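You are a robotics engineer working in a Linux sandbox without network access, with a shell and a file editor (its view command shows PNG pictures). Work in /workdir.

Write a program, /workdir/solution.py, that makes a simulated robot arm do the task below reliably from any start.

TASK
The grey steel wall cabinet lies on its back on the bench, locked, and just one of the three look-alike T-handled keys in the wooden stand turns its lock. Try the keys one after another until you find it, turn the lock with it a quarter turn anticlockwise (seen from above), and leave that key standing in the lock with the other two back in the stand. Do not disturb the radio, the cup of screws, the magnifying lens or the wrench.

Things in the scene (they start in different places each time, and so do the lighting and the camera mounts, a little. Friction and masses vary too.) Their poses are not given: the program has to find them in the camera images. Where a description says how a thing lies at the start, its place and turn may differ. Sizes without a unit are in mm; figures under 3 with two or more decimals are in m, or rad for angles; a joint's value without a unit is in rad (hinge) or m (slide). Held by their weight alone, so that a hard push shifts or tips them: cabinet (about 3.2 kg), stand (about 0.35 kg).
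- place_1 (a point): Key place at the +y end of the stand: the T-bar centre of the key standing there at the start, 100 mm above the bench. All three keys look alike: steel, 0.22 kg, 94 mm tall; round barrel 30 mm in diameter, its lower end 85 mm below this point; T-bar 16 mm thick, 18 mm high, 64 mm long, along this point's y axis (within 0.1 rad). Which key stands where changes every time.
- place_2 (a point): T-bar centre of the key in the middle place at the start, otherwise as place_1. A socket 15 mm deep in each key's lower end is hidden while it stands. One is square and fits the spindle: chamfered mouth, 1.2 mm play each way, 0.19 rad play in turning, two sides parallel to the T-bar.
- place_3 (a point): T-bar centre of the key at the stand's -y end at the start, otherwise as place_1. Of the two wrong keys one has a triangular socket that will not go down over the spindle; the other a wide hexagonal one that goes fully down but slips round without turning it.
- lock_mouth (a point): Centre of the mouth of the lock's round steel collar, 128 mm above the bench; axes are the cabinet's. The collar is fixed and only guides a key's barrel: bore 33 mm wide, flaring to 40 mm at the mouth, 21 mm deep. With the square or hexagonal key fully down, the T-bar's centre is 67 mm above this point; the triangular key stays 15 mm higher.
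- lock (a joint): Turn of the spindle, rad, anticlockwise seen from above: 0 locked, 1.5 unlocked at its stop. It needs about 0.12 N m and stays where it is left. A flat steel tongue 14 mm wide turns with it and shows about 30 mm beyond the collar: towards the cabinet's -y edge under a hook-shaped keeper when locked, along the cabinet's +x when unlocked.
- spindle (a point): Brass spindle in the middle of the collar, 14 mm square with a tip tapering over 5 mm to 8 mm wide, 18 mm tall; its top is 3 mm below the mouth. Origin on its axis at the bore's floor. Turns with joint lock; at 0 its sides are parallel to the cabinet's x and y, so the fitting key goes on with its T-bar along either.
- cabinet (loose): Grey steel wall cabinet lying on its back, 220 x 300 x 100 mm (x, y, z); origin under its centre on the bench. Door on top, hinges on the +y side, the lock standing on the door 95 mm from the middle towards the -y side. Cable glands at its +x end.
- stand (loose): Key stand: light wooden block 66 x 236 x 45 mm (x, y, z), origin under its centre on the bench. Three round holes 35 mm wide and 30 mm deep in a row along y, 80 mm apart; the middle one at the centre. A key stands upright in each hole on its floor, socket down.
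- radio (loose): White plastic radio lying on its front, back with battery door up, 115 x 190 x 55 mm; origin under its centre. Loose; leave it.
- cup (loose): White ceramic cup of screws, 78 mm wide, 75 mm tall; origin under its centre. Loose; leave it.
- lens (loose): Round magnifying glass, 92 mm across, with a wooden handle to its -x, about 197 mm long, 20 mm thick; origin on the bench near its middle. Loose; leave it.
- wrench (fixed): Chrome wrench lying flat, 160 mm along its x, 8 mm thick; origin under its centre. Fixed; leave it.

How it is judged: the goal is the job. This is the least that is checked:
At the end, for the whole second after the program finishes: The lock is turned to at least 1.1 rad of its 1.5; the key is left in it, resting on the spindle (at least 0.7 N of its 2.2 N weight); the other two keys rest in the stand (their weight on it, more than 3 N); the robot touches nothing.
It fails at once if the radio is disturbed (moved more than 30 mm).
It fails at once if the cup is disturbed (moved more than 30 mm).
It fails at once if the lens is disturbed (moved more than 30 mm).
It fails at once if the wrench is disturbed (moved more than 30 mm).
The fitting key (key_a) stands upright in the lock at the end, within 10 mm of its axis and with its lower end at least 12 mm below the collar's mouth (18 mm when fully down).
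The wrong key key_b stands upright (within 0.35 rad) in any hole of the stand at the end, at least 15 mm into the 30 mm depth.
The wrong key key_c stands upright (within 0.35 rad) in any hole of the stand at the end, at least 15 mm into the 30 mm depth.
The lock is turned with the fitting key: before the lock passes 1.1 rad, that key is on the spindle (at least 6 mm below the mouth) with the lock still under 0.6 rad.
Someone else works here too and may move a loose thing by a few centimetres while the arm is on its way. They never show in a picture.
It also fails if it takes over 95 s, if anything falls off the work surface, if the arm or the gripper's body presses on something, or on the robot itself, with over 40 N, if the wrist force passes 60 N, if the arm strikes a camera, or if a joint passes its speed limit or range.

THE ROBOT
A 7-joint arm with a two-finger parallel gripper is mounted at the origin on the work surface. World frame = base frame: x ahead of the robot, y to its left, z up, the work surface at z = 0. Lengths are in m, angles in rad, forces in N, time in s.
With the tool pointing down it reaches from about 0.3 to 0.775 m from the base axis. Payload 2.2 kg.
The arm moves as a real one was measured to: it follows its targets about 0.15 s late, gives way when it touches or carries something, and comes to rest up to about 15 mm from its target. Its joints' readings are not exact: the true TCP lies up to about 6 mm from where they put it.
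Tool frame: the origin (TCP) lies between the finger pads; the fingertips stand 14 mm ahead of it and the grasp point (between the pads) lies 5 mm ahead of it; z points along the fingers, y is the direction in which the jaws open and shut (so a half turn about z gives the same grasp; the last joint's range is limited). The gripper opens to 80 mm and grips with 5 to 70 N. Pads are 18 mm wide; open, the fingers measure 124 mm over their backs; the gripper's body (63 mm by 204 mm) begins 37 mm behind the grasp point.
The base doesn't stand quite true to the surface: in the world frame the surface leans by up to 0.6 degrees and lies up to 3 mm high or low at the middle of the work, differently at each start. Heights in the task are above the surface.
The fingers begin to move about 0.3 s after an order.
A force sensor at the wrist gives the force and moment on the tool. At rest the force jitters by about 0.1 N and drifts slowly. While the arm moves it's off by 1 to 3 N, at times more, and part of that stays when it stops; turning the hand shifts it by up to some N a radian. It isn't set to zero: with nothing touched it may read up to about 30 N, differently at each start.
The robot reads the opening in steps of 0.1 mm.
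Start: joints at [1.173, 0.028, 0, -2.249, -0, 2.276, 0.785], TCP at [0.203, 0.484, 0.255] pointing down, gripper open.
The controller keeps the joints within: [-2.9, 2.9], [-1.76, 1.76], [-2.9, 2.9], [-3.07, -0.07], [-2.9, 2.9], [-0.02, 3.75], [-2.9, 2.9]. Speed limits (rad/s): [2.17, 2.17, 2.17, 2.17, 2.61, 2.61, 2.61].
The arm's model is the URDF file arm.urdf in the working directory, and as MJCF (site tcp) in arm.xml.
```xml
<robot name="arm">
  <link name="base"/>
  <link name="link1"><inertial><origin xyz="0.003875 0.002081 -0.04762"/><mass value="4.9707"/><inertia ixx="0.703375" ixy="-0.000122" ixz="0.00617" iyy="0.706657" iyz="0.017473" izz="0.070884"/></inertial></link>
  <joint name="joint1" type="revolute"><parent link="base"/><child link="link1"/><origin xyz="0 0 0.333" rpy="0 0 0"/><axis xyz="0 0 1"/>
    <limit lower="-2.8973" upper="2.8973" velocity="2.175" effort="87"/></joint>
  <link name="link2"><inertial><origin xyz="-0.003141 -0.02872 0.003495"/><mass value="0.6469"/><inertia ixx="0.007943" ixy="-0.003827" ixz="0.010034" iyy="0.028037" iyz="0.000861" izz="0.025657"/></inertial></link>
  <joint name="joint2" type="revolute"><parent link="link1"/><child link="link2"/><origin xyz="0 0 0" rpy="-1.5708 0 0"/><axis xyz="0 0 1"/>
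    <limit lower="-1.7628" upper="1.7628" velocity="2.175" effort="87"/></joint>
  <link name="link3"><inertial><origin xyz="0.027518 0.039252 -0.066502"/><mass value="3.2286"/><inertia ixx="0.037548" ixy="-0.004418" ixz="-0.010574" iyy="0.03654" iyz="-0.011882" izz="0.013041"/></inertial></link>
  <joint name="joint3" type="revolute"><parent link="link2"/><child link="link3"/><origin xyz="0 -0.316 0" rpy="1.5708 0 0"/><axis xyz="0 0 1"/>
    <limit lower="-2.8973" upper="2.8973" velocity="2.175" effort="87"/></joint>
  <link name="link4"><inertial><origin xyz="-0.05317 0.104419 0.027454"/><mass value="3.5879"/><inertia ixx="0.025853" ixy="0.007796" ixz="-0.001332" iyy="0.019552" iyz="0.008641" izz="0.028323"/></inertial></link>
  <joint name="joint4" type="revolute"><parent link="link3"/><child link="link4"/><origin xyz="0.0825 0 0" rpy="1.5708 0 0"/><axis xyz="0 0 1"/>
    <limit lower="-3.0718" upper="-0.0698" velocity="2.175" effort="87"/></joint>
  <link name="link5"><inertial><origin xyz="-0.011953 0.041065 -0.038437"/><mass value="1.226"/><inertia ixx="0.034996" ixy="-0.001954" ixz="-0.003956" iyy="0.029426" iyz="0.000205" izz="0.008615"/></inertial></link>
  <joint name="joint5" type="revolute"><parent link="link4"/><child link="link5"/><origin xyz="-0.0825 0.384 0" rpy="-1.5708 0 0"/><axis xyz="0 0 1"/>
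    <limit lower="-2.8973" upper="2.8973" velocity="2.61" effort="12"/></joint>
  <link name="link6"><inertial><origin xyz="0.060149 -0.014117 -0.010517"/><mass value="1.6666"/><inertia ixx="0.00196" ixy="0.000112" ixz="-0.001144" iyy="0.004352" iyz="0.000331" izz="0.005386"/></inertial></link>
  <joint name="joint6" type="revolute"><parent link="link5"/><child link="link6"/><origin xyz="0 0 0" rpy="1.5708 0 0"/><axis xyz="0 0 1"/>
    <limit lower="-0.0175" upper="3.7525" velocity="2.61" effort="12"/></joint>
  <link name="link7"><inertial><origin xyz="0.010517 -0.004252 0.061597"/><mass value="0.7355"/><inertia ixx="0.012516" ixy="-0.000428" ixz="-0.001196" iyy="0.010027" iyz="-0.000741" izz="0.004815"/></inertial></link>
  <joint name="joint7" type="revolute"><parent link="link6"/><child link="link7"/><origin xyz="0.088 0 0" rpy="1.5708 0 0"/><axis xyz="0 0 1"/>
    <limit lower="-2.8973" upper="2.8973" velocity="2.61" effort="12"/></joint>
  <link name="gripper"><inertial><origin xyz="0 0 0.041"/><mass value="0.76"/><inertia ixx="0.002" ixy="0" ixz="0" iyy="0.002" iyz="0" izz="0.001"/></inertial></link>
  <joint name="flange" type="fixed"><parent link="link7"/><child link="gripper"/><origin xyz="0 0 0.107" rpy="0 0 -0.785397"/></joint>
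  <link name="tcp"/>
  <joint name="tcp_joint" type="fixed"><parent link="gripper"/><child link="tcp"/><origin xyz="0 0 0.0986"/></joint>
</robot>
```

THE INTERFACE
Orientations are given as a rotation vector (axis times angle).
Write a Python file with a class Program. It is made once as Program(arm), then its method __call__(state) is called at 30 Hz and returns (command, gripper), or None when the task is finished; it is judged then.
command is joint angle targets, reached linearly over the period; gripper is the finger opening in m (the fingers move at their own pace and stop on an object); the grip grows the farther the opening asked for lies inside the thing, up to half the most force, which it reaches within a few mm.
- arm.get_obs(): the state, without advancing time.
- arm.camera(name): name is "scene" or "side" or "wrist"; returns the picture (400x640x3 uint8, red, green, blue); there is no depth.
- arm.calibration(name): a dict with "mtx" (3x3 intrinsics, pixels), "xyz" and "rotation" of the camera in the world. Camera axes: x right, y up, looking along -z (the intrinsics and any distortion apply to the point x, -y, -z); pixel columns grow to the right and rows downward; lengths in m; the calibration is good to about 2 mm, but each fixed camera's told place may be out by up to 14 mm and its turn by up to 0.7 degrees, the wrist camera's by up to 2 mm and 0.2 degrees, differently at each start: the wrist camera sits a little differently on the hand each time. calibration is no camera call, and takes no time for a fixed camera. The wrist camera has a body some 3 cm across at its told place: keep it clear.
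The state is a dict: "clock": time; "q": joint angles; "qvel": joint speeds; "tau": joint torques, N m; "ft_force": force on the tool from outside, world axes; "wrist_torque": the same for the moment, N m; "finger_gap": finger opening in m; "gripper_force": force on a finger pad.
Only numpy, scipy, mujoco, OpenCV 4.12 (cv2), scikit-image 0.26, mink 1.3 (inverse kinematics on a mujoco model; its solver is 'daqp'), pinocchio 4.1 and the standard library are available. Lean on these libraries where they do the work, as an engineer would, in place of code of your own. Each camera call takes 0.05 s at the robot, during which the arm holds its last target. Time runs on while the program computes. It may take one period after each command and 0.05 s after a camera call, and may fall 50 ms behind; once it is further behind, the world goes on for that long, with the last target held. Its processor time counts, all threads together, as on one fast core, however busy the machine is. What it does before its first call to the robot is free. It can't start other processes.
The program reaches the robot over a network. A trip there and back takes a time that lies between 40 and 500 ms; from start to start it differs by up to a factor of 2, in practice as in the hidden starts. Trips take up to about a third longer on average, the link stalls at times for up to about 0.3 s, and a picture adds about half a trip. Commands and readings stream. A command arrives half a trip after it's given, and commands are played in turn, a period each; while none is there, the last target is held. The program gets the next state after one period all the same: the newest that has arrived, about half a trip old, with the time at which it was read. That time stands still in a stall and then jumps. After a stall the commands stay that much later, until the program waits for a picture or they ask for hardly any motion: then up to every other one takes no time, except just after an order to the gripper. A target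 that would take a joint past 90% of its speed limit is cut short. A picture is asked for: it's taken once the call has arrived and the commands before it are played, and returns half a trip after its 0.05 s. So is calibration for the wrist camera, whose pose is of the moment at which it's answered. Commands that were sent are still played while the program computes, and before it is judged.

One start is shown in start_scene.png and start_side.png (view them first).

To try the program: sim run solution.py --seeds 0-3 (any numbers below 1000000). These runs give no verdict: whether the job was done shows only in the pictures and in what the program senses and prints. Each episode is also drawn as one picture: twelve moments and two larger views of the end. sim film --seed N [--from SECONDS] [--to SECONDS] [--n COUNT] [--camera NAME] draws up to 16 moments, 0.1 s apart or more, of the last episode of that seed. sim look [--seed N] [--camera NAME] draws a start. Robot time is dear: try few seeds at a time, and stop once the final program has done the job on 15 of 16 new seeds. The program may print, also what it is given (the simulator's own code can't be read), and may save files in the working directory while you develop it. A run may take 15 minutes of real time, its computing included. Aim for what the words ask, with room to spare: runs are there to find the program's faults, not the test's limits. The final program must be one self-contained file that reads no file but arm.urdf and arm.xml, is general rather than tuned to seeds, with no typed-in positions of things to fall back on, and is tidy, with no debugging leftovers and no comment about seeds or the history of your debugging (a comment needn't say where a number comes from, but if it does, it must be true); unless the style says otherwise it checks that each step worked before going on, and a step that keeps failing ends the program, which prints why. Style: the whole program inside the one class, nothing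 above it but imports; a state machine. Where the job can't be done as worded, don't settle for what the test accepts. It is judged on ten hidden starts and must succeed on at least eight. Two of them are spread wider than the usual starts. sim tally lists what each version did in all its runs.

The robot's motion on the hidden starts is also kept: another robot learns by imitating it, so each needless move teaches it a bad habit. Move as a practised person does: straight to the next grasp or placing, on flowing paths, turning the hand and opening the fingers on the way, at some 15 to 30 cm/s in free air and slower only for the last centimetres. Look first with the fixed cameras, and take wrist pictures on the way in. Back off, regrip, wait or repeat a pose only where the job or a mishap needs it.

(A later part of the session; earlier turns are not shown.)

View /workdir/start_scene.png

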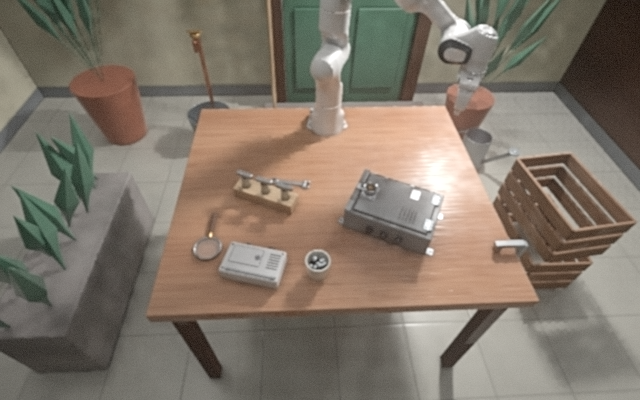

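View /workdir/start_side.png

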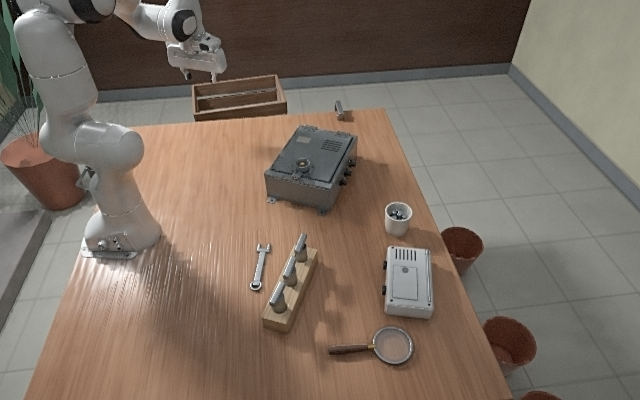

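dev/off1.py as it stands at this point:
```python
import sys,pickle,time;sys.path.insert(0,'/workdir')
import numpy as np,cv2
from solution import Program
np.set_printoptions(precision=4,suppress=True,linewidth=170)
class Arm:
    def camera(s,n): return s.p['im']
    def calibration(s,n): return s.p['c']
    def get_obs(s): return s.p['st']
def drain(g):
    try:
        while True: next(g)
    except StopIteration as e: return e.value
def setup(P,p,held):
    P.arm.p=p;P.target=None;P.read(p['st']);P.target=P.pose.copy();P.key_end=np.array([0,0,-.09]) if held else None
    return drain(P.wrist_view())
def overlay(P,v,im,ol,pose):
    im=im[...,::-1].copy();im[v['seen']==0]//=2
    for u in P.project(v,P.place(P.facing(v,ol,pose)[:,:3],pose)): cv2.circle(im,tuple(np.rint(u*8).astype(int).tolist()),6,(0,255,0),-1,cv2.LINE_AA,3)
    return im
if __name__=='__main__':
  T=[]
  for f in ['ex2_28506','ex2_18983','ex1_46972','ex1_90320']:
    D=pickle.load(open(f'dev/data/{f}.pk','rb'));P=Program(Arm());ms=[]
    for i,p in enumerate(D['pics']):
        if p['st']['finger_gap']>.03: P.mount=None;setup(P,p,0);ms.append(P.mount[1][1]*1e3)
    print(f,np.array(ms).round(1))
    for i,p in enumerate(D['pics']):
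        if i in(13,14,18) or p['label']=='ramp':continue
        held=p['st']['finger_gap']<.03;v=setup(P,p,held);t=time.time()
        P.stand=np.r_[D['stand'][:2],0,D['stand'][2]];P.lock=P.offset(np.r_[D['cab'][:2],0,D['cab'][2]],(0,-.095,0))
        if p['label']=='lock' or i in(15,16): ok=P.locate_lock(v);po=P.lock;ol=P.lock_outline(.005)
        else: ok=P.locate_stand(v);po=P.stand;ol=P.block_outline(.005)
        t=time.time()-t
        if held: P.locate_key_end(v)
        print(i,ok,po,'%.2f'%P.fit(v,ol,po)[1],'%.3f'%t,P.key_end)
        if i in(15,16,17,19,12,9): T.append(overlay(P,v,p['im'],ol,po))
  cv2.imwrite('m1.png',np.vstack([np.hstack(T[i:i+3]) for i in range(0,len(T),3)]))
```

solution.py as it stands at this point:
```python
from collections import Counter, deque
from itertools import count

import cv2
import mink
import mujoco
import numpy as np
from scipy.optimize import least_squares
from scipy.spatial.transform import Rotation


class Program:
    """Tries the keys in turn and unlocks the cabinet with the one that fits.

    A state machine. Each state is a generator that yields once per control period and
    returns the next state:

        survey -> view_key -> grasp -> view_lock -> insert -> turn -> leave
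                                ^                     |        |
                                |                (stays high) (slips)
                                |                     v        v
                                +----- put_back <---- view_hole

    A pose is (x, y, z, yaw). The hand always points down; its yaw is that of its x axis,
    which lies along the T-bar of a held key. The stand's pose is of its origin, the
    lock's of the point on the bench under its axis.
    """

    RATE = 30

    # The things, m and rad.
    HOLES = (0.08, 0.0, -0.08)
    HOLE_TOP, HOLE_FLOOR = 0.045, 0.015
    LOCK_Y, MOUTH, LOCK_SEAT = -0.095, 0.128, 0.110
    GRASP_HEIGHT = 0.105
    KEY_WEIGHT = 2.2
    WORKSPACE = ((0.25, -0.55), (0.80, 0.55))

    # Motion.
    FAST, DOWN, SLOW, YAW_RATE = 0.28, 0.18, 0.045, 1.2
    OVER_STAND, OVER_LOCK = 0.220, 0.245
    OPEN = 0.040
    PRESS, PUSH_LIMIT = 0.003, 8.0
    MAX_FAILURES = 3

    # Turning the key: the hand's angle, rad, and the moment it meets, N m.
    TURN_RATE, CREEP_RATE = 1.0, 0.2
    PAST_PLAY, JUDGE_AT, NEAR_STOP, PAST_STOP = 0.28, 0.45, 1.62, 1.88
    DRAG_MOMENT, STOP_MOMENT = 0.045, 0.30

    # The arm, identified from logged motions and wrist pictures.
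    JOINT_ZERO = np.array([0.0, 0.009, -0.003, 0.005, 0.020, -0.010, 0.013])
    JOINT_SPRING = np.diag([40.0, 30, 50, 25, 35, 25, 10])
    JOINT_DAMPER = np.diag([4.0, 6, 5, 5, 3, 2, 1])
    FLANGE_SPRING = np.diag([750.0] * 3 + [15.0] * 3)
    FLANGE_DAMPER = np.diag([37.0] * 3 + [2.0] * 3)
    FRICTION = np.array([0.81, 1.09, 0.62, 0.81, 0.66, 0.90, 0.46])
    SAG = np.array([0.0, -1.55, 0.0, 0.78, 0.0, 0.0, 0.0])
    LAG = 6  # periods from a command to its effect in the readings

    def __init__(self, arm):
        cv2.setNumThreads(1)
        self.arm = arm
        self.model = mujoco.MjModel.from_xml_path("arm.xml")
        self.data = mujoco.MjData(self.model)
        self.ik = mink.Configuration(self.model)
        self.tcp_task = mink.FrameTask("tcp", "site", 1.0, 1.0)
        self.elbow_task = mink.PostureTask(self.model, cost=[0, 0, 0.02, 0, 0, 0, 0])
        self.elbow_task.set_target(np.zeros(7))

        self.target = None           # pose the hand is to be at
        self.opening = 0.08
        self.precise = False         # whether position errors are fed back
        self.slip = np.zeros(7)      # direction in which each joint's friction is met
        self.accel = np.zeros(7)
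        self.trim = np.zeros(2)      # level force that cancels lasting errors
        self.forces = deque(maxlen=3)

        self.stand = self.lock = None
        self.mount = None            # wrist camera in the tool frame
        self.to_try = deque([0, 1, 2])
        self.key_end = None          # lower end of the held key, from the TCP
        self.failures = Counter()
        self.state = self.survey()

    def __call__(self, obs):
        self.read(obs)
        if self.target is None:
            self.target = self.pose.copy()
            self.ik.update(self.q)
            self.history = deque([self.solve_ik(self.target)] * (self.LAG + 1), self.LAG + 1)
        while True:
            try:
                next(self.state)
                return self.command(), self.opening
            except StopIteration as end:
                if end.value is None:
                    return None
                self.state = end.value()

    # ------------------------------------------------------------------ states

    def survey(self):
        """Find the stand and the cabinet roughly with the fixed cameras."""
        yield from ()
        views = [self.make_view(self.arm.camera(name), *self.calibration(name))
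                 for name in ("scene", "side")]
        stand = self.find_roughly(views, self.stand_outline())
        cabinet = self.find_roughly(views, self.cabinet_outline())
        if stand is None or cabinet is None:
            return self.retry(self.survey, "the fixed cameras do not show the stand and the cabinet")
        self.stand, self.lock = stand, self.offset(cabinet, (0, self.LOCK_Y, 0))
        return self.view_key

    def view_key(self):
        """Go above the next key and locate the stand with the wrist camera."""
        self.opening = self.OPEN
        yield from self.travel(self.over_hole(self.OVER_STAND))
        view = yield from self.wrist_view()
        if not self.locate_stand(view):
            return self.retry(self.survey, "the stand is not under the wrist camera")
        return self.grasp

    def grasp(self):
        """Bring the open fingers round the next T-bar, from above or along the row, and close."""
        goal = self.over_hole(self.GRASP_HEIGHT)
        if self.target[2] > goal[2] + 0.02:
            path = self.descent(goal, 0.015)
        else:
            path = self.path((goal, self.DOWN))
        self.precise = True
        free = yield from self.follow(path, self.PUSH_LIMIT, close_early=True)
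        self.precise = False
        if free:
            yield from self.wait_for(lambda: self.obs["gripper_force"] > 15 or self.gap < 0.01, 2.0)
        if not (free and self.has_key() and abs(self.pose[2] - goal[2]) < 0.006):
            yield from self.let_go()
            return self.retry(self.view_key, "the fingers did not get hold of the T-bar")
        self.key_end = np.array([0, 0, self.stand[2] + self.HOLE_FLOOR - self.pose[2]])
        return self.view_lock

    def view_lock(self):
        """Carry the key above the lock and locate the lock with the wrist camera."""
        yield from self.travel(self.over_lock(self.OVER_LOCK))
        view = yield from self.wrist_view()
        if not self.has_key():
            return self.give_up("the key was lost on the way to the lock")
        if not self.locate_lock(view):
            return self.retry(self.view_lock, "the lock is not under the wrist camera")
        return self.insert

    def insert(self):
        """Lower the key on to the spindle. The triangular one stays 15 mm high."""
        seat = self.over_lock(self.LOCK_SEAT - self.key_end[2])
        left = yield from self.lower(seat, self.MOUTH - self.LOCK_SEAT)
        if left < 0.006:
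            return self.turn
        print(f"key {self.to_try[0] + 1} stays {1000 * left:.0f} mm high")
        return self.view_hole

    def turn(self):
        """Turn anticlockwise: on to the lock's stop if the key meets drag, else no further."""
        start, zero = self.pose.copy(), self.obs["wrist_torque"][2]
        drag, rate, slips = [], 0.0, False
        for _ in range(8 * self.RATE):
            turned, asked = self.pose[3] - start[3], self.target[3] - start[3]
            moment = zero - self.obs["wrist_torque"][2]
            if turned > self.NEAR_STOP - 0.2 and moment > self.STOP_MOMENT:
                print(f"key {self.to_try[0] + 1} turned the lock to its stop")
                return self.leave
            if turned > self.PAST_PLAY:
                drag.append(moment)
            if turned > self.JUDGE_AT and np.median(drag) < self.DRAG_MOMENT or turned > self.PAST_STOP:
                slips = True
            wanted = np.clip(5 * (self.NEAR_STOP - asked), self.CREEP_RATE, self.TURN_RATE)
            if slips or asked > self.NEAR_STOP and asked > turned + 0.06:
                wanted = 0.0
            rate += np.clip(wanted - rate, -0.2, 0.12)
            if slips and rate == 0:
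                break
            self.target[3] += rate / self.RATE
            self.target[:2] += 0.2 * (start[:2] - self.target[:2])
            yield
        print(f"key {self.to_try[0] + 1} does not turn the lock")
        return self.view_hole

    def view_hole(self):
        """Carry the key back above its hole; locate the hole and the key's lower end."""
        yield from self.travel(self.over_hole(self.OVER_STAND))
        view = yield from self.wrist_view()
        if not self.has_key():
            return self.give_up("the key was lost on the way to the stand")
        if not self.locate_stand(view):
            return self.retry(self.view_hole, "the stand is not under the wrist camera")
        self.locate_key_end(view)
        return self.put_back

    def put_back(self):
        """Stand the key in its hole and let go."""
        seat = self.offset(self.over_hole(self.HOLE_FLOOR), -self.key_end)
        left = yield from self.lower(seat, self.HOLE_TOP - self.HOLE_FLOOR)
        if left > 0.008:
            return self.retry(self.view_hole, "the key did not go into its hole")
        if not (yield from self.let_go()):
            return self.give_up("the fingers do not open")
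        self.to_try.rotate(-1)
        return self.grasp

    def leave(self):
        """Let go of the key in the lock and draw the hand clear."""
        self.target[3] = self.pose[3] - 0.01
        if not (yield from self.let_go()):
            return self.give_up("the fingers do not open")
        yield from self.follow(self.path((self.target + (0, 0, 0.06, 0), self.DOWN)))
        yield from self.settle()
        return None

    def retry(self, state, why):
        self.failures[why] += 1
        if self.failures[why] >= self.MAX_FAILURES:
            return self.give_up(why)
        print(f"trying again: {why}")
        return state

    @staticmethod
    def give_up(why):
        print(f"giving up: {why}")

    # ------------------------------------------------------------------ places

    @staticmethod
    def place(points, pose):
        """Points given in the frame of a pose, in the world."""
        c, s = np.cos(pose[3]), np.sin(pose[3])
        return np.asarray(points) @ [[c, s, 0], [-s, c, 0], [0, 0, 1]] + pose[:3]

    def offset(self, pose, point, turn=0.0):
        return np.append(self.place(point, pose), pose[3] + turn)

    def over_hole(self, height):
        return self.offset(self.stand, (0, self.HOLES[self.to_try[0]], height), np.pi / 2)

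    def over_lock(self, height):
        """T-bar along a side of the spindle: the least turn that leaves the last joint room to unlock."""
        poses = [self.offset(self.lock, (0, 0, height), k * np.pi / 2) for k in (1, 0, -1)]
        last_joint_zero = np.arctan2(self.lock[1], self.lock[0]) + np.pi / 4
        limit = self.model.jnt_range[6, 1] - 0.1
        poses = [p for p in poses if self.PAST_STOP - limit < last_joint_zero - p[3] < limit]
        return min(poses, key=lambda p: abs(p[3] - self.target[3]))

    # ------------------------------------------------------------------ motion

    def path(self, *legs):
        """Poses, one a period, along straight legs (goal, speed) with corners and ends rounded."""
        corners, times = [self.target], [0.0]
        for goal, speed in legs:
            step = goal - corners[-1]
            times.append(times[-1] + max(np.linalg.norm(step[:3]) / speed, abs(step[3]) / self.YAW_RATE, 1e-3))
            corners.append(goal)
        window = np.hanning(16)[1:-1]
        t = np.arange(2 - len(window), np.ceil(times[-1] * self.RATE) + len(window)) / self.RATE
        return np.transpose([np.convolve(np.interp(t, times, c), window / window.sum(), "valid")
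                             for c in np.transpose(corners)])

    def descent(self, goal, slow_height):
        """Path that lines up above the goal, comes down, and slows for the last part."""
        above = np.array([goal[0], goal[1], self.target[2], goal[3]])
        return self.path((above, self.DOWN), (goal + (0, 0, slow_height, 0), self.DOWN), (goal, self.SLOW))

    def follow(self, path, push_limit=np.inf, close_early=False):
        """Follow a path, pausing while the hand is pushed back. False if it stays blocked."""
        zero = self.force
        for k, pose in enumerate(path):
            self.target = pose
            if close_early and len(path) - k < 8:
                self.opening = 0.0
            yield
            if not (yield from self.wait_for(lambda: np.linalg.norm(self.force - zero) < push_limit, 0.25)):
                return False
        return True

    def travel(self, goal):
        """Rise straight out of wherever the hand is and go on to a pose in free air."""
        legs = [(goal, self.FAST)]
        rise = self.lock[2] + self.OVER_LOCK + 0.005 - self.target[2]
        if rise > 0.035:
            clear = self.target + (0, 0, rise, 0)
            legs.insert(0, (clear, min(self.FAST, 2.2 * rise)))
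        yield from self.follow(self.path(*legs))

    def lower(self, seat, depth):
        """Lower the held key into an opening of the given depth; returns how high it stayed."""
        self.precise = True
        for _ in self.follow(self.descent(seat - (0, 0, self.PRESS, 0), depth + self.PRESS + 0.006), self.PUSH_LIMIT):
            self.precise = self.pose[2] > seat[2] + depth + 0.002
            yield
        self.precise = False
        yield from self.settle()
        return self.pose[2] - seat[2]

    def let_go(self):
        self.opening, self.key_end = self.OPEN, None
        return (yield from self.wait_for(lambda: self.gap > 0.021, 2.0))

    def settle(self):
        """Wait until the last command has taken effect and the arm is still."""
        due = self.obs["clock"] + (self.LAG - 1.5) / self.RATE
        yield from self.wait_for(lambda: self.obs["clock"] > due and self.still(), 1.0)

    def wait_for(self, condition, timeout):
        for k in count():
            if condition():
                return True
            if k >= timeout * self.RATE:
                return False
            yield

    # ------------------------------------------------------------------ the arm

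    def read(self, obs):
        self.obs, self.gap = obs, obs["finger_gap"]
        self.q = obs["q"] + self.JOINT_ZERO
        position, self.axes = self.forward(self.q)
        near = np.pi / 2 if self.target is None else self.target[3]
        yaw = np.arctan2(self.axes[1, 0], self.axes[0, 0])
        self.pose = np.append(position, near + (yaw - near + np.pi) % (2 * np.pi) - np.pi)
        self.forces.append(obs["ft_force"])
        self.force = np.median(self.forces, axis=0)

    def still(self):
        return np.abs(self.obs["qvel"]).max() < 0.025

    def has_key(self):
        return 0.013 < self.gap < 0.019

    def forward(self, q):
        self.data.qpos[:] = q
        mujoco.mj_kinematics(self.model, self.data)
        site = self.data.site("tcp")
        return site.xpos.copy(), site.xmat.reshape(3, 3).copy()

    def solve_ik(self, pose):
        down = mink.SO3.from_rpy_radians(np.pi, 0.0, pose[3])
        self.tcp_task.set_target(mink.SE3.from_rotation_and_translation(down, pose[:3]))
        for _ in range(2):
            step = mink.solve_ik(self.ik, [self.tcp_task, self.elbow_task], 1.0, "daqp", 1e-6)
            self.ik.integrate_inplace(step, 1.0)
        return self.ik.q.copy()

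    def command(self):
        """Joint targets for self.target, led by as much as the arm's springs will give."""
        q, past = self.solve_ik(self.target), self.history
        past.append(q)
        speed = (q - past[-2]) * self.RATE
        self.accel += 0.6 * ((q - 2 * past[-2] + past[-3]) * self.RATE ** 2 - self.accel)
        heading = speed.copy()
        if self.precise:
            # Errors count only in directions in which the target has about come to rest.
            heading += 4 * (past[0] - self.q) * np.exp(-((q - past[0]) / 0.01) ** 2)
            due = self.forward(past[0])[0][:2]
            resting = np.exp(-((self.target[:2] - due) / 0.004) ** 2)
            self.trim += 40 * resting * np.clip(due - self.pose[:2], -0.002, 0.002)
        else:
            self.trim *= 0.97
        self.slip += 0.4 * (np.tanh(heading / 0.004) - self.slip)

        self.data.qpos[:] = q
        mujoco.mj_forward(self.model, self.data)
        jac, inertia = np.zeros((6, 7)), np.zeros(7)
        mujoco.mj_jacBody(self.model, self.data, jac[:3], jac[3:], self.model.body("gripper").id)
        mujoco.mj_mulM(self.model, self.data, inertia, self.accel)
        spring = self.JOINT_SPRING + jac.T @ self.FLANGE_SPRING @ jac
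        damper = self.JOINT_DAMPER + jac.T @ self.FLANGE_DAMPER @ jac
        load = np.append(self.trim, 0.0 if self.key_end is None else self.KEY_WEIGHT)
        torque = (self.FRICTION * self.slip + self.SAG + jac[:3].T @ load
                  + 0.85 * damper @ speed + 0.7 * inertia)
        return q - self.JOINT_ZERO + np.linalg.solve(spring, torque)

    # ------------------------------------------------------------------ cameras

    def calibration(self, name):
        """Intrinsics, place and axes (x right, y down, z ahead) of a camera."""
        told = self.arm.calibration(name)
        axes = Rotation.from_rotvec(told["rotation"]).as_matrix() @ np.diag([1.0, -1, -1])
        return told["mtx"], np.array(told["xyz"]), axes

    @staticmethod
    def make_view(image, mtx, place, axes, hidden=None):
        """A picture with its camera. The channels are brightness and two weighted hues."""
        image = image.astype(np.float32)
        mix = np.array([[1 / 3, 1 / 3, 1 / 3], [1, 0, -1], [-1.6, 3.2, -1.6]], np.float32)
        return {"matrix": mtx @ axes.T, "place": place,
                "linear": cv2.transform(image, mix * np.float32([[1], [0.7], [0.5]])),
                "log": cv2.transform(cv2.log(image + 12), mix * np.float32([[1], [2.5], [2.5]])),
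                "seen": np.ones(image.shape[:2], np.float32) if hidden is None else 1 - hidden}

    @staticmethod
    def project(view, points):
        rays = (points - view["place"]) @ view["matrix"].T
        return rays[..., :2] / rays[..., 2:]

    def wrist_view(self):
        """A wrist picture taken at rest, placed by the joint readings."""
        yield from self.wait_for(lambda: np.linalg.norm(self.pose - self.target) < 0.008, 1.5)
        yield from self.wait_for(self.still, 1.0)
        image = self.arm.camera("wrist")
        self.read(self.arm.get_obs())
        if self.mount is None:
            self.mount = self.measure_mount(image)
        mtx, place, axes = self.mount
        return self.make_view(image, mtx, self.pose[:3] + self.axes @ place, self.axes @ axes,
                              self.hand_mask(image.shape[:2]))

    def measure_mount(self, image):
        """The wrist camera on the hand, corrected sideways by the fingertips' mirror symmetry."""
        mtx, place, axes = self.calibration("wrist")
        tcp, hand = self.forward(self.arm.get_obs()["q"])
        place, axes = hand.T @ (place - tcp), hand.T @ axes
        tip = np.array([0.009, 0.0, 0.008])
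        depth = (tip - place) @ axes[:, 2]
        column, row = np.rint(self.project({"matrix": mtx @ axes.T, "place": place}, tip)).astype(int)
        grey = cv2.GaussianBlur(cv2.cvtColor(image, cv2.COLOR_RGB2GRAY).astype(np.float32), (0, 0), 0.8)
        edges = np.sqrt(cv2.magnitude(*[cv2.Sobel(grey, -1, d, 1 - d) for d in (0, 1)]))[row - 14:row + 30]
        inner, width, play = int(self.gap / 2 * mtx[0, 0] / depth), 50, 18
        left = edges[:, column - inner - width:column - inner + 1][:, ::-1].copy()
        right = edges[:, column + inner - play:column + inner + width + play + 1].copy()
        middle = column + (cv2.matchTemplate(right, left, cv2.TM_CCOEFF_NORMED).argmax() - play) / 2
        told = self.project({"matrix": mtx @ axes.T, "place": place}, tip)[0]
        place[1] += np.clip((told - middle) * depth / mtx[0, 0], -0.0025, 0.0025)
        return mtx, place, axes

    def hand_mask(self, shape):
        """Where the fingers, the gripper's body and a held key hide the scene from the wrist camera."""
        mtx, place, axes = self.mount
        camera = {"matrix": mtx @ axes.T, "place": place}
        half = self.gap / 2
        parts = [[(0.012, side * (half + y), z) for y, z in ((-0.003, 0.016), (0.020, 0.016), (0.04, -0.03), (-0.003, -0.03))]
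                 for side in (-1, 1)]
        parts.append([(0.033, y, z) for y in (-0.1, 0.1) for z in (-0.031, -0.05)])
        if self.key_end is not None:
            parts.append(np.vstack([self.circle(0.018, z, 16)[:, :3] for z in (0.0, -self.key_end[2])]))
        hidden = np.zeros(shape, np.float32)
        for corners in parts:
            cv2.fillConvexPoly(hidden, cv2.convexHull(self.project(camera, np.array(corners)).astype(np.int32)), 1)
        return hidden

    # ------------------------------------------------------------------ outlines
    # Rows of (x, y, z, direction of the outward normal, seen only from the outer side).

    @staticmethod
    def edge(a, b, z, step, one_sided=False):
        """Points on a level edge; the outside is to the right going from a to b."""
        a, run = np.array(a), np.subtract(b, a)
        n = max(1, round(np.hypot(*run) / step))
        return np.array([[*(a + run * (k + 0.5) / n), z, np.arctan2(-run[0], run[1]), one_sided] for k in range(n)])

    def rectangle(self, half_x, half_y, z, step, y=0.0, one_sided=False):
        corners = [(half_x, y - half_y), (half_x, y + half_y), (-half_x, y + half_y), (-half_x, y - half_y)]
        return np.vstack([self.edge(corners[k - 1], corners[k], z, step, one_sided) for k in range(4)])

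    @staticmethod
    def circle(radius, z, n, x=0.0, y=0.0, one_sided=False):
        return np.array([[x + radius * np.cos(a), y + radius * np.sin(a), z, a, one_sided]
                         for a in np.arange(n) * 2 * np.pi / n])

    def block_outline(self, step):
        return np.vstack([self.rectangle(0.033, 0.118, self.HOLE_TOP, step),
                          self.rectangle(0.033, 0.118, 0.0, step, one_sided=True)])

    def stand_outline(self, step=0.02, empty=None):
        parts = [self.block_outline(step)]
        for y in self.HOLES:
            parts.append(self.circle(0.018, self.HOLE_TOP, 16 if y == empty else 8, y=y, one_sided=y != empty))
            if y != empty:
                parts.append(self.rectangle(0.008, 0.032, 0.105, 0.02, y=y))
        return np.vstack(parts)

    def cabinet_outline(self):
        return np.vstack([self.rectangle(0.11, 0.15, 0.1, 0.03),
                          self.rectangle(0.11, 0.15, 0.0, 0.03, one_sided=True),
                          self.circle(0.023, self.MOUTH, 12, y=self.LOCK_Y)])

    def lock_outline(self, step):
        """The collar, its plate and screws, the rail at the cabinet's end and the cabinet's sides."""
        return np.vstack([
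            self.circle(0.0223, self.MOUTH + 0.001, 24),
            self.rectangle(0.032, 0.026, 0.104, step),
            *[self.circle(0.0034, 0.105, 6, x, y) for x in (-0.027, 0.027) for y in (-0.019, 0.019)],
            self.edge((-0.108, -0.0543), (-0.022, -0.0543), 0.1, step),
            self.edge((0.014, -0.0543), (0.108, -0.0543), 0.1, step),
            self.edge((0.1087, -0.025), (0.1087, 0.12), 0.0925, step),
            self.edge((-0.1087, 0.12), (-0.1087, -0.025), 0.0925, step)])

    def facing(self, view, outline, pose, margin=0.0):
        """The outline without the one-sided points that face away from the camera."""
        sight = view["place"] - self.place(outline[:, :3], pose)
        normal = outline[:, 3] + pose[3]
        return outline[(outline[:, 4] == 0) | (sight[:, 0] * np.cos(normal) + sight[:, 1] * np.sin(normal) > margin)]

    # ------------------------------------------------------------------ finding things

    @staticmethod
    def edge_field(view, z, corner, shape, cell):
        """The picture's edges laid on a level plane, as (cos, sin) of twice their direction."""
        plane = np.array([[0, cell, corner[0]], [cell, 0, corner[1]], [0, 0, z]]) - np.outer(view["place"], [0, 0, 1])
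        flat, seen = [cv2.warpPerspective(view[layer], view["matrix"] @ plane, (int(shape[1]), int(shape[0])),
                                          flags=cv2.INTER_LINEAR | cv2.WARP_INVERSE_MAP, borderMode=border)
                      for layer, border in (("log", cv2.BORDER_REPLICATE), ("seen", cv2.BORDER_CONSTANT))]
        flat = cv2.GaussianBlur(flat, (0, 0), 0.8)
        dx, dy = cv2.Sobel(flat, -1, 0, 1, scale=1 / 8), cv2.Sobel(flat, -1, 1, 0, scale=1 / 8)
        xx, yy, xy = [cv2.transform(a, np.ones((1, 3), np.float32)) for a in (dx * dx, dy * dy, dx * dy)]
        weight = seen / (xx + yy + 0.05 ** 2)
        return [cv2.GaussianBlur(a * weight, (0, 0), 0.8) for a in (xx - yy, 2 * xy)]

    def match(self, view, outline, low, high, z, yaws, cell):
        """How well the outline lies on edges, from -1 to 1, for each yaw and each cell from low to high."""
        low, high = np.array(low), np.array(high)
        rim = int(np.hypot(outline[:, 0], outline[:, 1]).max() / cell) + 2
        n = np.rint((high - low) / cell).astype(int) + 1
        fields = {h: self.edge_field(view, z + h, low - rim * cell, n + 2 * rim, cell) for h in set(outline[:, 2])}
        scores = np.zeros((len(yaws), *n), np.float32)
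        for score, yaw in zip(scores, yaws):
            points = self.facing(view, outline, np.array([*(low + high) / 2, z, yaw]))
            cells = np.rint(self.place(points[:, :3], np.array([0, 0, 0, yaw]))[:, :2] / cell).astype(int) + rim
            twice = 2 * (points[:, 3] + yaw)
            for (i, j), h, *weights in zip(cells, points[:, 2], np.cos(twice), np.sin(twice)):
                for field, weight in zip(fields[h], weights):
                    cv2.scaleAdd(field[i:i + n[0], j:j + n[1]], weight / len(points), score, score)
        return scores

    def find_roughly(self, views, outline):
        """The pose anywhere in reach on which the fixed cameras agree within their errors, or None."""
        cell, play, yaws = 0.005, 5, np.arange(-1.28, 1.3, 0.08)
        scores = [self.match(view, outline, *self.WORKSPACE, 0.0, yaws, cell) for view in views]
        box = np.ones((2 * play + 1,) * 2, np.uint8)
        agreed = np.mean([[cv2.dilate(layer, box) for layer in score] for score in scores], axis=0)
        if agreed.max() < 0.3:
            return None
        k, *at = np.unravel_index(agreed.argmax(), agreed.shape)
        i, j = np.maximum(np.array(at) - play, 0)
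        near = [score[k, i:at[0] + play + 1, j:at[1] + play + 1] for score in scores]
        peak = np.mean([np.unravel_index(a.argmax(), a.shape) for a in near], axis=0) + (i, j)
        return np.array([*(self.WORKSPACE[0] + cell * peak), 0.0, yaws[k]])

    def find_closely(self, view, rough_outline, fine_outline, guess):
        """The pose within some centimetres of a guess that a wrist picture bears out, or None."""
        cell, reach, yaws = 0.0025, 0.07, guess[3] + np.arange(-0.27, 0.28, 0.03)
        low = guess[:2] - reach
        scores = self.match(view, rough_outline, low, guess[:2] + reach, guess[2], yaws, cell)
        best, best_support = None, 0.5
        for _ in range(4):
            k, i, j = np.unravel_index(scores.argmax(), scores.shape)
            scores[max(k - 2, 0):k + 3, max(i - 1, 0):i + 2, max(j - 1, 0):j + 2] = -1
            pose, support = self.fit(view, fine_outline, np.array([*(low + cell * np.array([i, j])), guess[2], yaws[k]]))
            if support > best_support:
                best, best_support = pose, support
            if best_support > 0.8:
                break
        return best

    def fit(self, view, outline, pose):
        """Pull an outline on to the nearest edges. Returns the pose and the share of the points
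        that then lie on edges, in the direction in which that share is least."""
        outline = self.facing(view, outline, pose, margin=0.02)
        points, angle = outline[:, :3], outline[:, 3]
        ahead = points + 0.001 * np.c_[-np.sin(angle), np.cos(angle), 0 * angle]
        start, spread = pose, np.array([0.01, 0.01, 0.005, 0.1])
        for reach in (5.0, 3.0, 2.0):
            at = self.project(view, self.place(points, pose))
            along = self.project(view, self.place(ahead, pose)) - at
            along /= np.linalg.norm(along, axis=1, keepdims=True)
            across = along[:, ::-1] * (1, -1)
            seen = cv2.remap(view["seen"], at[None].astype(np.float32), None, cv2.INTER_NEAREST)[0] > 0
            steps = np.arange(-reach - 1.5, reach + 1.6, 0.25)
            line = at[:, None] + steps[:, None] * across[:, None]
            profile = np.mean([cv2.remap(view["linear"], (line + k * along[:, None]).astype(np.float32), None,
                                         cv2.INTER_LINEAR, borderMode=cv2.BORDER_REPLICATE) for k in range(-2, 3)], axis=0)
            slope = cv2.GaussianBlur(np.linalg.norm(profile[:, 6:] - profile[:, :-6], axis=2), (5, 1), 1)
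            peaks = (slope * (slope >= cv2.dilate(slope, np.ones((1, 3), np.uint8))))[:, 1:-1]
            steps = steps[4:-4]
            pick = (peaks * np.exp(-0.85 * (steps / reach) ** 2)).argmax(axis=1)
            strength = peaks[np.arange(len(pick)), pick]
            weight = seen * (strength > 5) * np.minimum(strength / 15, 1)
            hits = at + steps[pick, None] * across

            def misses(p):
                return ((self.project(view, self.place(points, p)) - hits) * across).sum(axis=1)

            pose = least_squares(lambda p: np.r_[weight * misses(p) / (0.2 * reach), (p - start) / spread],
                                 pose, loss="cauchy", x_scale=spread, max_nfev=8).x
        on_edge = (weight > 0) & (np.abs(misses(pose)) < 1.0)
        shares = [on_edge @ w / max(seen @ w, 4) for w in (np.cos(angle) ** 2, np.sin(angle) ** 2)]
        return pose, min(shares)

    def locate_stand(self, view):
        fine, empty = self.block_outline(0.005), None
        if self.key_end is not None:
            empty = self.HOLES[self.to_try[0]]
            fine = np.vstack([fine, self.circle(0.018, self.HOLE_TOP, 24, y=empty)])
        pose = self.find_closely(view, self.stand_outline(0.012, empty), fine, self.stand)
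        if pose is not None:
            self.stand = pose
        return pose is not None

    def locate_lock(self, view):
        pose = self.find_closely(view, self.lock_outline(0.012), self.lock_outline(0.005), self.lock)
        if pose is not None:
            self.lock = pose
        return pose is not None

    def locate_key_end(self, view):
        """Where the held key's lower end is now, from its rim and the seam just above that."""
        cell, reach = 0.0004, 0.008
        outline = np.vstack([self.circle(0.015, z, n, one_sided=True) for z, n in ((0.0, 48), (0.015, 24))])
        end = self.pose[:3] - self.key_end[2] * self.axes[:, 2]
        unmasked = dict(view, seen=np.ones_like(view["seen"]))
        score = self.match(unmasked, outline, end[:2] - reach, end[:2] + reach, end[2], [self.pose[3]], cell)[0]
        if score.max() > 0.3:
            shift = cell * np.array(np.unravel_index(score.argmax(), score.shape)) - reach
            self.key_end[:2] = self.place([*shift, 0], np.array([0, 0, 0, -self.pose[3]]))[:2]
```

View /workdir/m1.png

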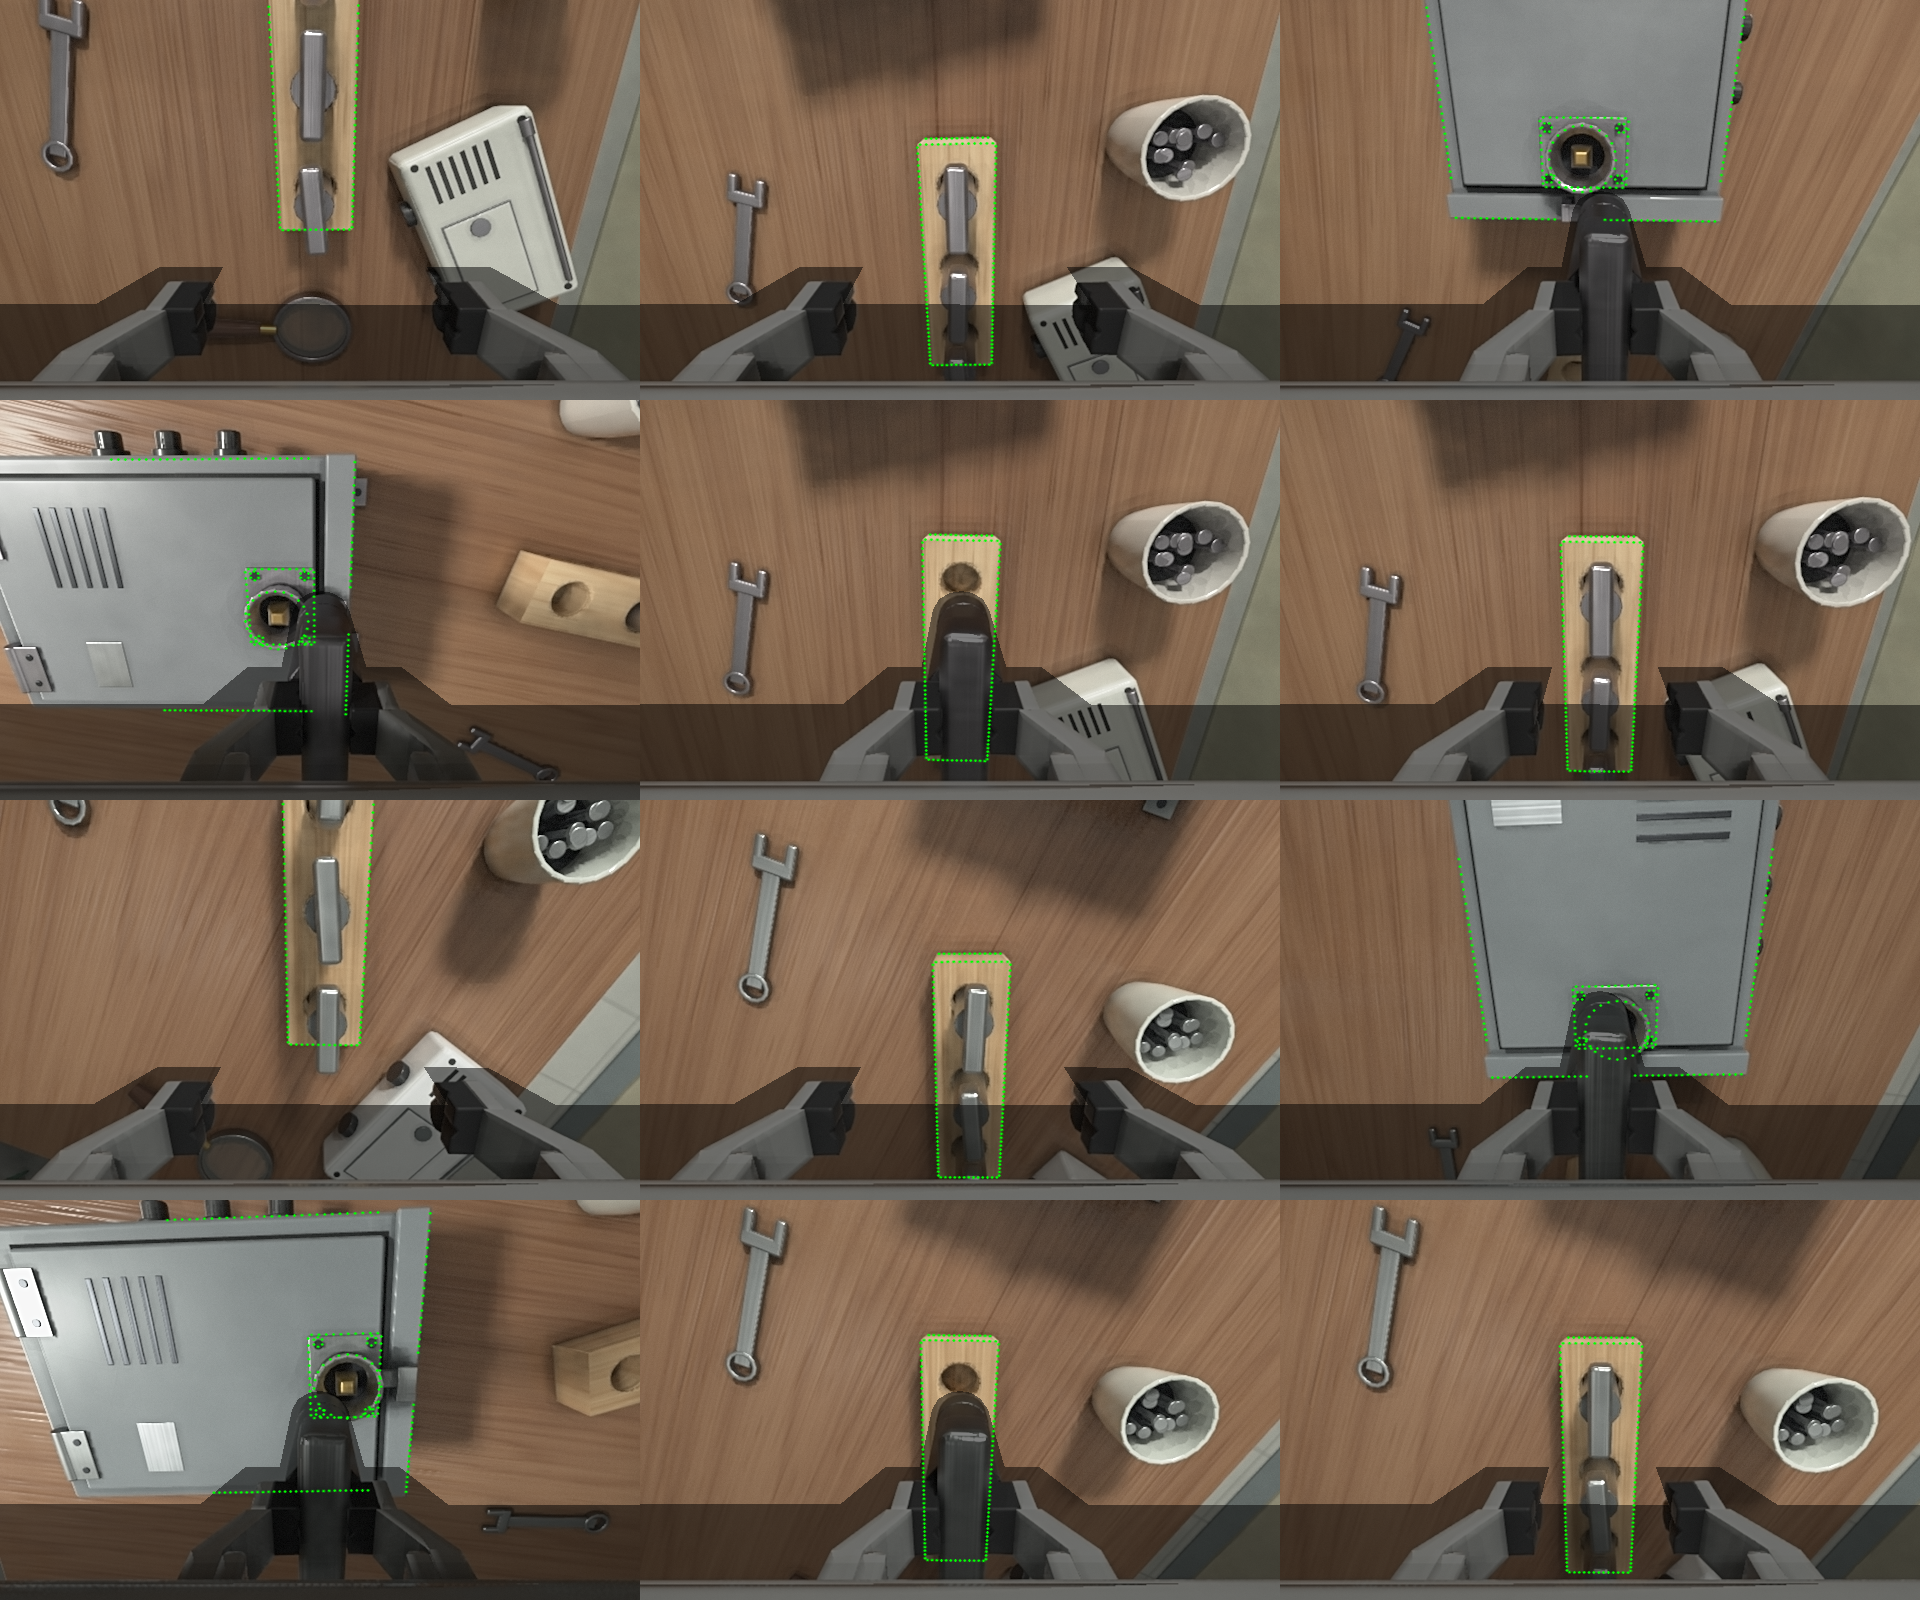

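```bash
cd /workdir; python - <<'E'
s=open('solution.py').read()
s=s.replace("""[(0.012, side * (half + y), z) for y, z in ((-0.003, 0.016), (0.020, 0.016), (0.04, -0.03), (-0.003, -0.03))]""","""[(0.009, side * (half + y), z) for y, z in ((-0.004, 0.015), (0.018, 0.015), (0.03, -0.035), (-0.004, -0.035))]""")
s=s.replace("[(0.033, y, z) for y in (-0.1, 0.1) for z in (-0.031, -0.05)]","[(0.016, y, z) for y in (-0.1, 0.1) for z in (-0.032, -0.05)]")
s=s.replace("""        best, best_support = None, 0.5
        for _ in range(4):""","""        fits = []
        for _ in range(4):""")
s=s.replace("""            pose, support = self.fit(view, fine_outline, np.array([*(low + cell * np.array([i, j])), guess[2], yaws[k]]))
            if support > best_support:
                best, best_support = pose, support
            if best_support > 0.8:
                break
        return best
""","""            fits.append(self.fit(view, fine_outline, np.array([*(low + cell * np.array([i, j])), guess[2], yaws[k]])))
        pose, support = max(fits, key=lambda fit: fit[1])
        return pose if support > 0.35 else None
""")
s=s.replace("on_edge = (weight > 0) & (np.abs(misses(pose)) < 1.0)","on_edge = seen * np.tanh(strength / 20) * np.exp(-(misses(pose) / 1.2) ** 2)")
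s=s.replace("""        fine, empty = self.block_outline(0.005), None
        if self.key_end is not None:
            empty = self.HOLES[self.to_try[0]]
            fine = np.vstack([fine, self.circle(0.018, self.HOLE_TOP, 24, y=empty)])
""","""        empty = None if self.key_end is None else self.HOLES[self.to_try[0]]
        fine = np.vstack([self.block_outline(0.005), self.hole_outlines(20, empty)])
""")
s=s.replace("""    def stand_outline(self, step=0.02, empty=None):
        parts = [self.block_outline(step)]
        for y in self.HOLES:
            parts.append(self.circle(0.018, self.HOLE_TOP, 16 if y == empty else 8, y=y, one_sided=y != empty))
            if y != empty:
                parts.append(self.rectangle(0.008, 0.032, 0.105, 0.02, y=y))
        return np.vstack(parts)
""","""    def hole_outlines(self, n, empty):
        return np.vstack([self.circle(0.018, self.HOLE_TOP, n, y=y, one_sided=y != empty) for y in self.HOLES])

    def stand_outline(self, step=0.02, empty=None):
        bars = [self.rectangle(0.008, 0.032, 0.105, 0.02, y=y) for y in self.HOLES if y != empty]
        return np.vstack([self.block_outline(step), self.hole_outlines(12, empty), *bars])
""")
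open('solution.py','w').write(s)
s=open('dev/off1.py').read()
s=s.replace("P=Program(Arm());ms=[]","P=Program(Arm());ms=[];F=[];fit0=P.fit;P.fit=lambda *a:(F.append(fit0(*a)),F[-1])[1]")
s=s.replace("'%.2f'%P.fit(v,ol,po)[1],","' '.join('%.2f(%.1f)'%(q,1e3*np.linalg.norm(x[:3]-po[:3])) for x,q in F[-4:]),")
open('dev/off1.py','w').write(s)
E
python dev/off1.py
```

```text
ex2_28506 [-3.5 -3.5 -3.4 -3.5 -3.5 -3.5 -3.4 -3.4 -3.5 -3.4 -3.4 -3.3 -3.4 -3.4 -3.5]
0 True [ 0.5702  0.134  -0.0049  0.2038] 0.65(0.0) 0.64(0.1) 0.65(0.1) 0.55(1.7) 0.062 None
1 True [ 0.5693  0.1351 -0.0026  0.2063] 0.68(0.0) 0.66(2.0) 0.53(0.8) 0.44(6.2) 0.064 None
2 True [ 0.5712  0.1358 -0.0027  0.2035] 0.62(0.1) 0.61(3.9) 0.63(0.1) 0.63(0.0) 0.068 None
3 True [ 0.5704  0.1344 -0.0053  0.205 ] 0.61(3.3) 0.61(3.3) 0.63(0.0) 0.40(5.2) 0.067 None
4 True [ 0.57    0.135  -0.0043  0.2035] 0.54(0.1) 0.61(0.0) 0.14(4.3) 0.21(4.6) 0.067 None
5 True [ 0.5699  0.1349 -0.0037  0.2054] 0.63(0.0) 0.59(0.1) 0.17(3.0) 0.44(3.4) 0.061 None
6 True [ 0.6134 -0.2177 -0.002  -0.0043] 0.69(0.0) 0.70(0.0) 0.70(0.0) 0.70(0.0) 0.056 None
7 True [ 0.6137 -0.2175 -0.0022 -0.0034] 0.63(0.0) 0.63(0.0) 0.63(0.0) 0.63(0.0) 0.063 None
8 True [ 0.6157 -0.2182 -0.0024 -0.0026] 0.65(0.0) 0.64(0.1) 0.65(0.0) 0.39(1.9) 0.066 None
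9 True [ 0.6137 -0.2178 -0.0021 -0.0041] 0.59(0.0) 0.11(3.0) 0.51(2.0) 0.47(0.4) 0.056 None
10 True [ 0.6136 -0.2179 -0.0023 -0.0043] 0.62(0.1) 0.41(1.5) 0.62(0.0) 0.62(0.1) 0.050 None
11 True [ 0.6137 -0.2175 -0.0021 -0.0042] 0.60(0.1) 0.60(0.0) 0.32(5.9) 0.60(0.0) 0.052 None
12 True [ 0.6135 -0.2177 -0.002  -0.004 ] 0.71(0.0) 0.71(0.0) 0.71(0.1) 0.70(0.1) 0.056 None
15 True [ 0.5702  0.1346 -0.0049  0.204 ] 0.62(0.0) 0.43(3.2) 0.63(0.0) 0.29(3.6) 0.073 [ 0.0015 -0.0007 -0.09  ]
16 True [ 0.5725  0.1351 -0.0025  0.2054] 0.63(0.1) 0.60(0.1) 0.31(3.7) 0.63(0.0) 0.066 [ 0.0011 -0.0006 -0.09  ]
17 True [ 0.6136 -0.2176 -0.0013 -0.0038] 0.77(0.1) 0.77(0.1) 0.77(0.0) 0.77(0.0) 0.055 [ 0.0012 -0.0008 -0.09  ]
19 True [ 0.6135 -0.2177 -0.002  -0.0043] 0.66(0.0) 0.66(0.0) 0.65(0.1) 0.43(4.5) 0.051 None
ex2_18983 [-2.7 -2.7 -2.7 -2.8 -2.7 -2.7 -2.7 -2.7 -2.7 -2.7 -2.7 -2.7 -2.7 -2.7 -2.7]
0 True [0.5405 0.1704 0.0004 0.1522] 0.59(0.1) 0.59(0.0) 0.59(0.0) 0.59(0.1) 0.066 None
1 True [0.541  0.1714 0.0007 0.156 ] 0.66(0.0) 0.66(0.0) 0.66(0.1) 0.66(0.0) 0.064 None
2 True [0.5414 0.172  0.0022 0.155 ] 0.62(0.3) 0.66(0.0) 0.62(3.1) 0.63(0.3) 0.056 None
3 True [0.5406 0.1705 0.     0.1546] 0.65(0.0) 0.63(2.4) 0.64(0.1) 0.63(2.4) 0.057 None
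4 True [0.5403 0.1714 0.001  0.1557] 0.57(0.0) 0.57(0.0) 0.52(0.7) 0.27(4.8) 0.059 None
5 True [0.5401 0.1717 0.0014 0.1555] 0.59(0.0) 0.54(0.9) 0.59(0.0) 0.47(1.0) 0.062 None
6 True [ 0.5991 -0.1746  0.0001  0.4556] 0.61(0.0) 0.61(0.1) 0.61(0.0) 0.59(0.1) 0.056 None
7 True [ 0.5991 -0.1745 -0.0002  0.4579] 0.71(0.0) 0.71(0.0) 0.71(0.1) 0.71(0.0) 0.055 None
8 True [ 0.6004 -0.1745 -0.0002  0.4581] 0.67(0.0) 0.66(0.0) 0.66(0.0) 0.48(4.1) 0.055 None
9 True [ 0.5988 -0.1749 -0.0004  0.4561] 0.48(0.2) 0.49(0.1) 0.23(3.2) 0.49(0.0) 0.050 None
10 True [ 0.5989 -0.1747 -0.0001  0.4557] 0.58(0.0) 0.56(0.1) 0.56(0.1) 0.53(0.1) 0.050 None
11 True [ 0.5987 -0.1743  0.0003  0.4558] 0.62(0.0) 0.65(0.0) 0.65(0.0) 0.34(8.5) 0.049 None
12 True [ 0.5989 -0.1744  0.      0.4556] 0.53(0.1) 0.53(0.1) 0.53(0.0) 0.28(7.0) 0.055 None
15 True [0.5404 0.1715 0.0009 0.154 ] 0.59(0.1) 0.59(0.0) 0.59(0.1) 0.59(0.0) 0.062 [ 0.0071 -0.0045 -0.09  ]
16 True [0.5423 0.1709 0.0009 0.1551] 0.57(0.8) 0.64(0.0) 0.17(6.3) 0.36(2.7) 0.063 [ 0.0014 -0.0018 -0.09  ]
17 True [ 0.5989 -0.1747  0.0008  0.4548] 0.81(0.0) 0.81(0.0) 0.81(0.1) 0.40(8.6) 0.054 [ 0.002  -0.0014 -0.09  ]
19 True [ 0.5989 -0.1746  0.0001  0.4557] 0.66(0.0) 0.66(0.0) 0.66(0.0) 0.38(4.5) 0.054 None
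ex1_46972 [-4. -4. -4. -4.]
0 True [ 0.5296  0.2306  0.0019 -0.2969] 0.67(0.0) 0.67(0.0) 0.67(0.0) 0.29(10.0) 0.077 None
1 True [ 0.5296  0.2298  0.001  -0.2958] 0.64(0.0) 0.63(0.1) 0.65(0.0) 0.36(6.0) 0.066 None
2 True [ 0.5225 -0.0728  0.0018  0.0608] 0.67(0.0) 0.33(5.7) 0.67(0.0) 0.27(4.6) 0.052 None
3 True [ 0.5227 -0.0729  0.002   0.0606] 0.61(0.0) 0.61(0.1) 0.31(7.4) 0.61(0.0) 0.052 None
ex1_90320 [-1.7 -1.7 -2.  -2. ]
0 True [ 0.6087  0.2375 -0.0047  0.044 ] 0.67(0.0) 0.67(0.0) 0.34(8.0) 0.67(0.0) 0.060 None
1 True [ 0.6082  0.2377 -0.0035  0.0469] 0.56(0.0) 0.48(3.2) 0.56(0.1) 0.43(2.0) 0.062 None
2 True [ 0.4744 -0.1285 -0.0005 -0.2269] 0.70(0.0) 0.69(0.0) 0.37(4.2) 0.30(4.8) 0.055 None
3 True [ 0.4744 -0.1285 -0.0005 -0.2265] 0.62(0.0) 0.29(5.4) 0.62(0.0) 0.31(4.4) 0.053 None
```

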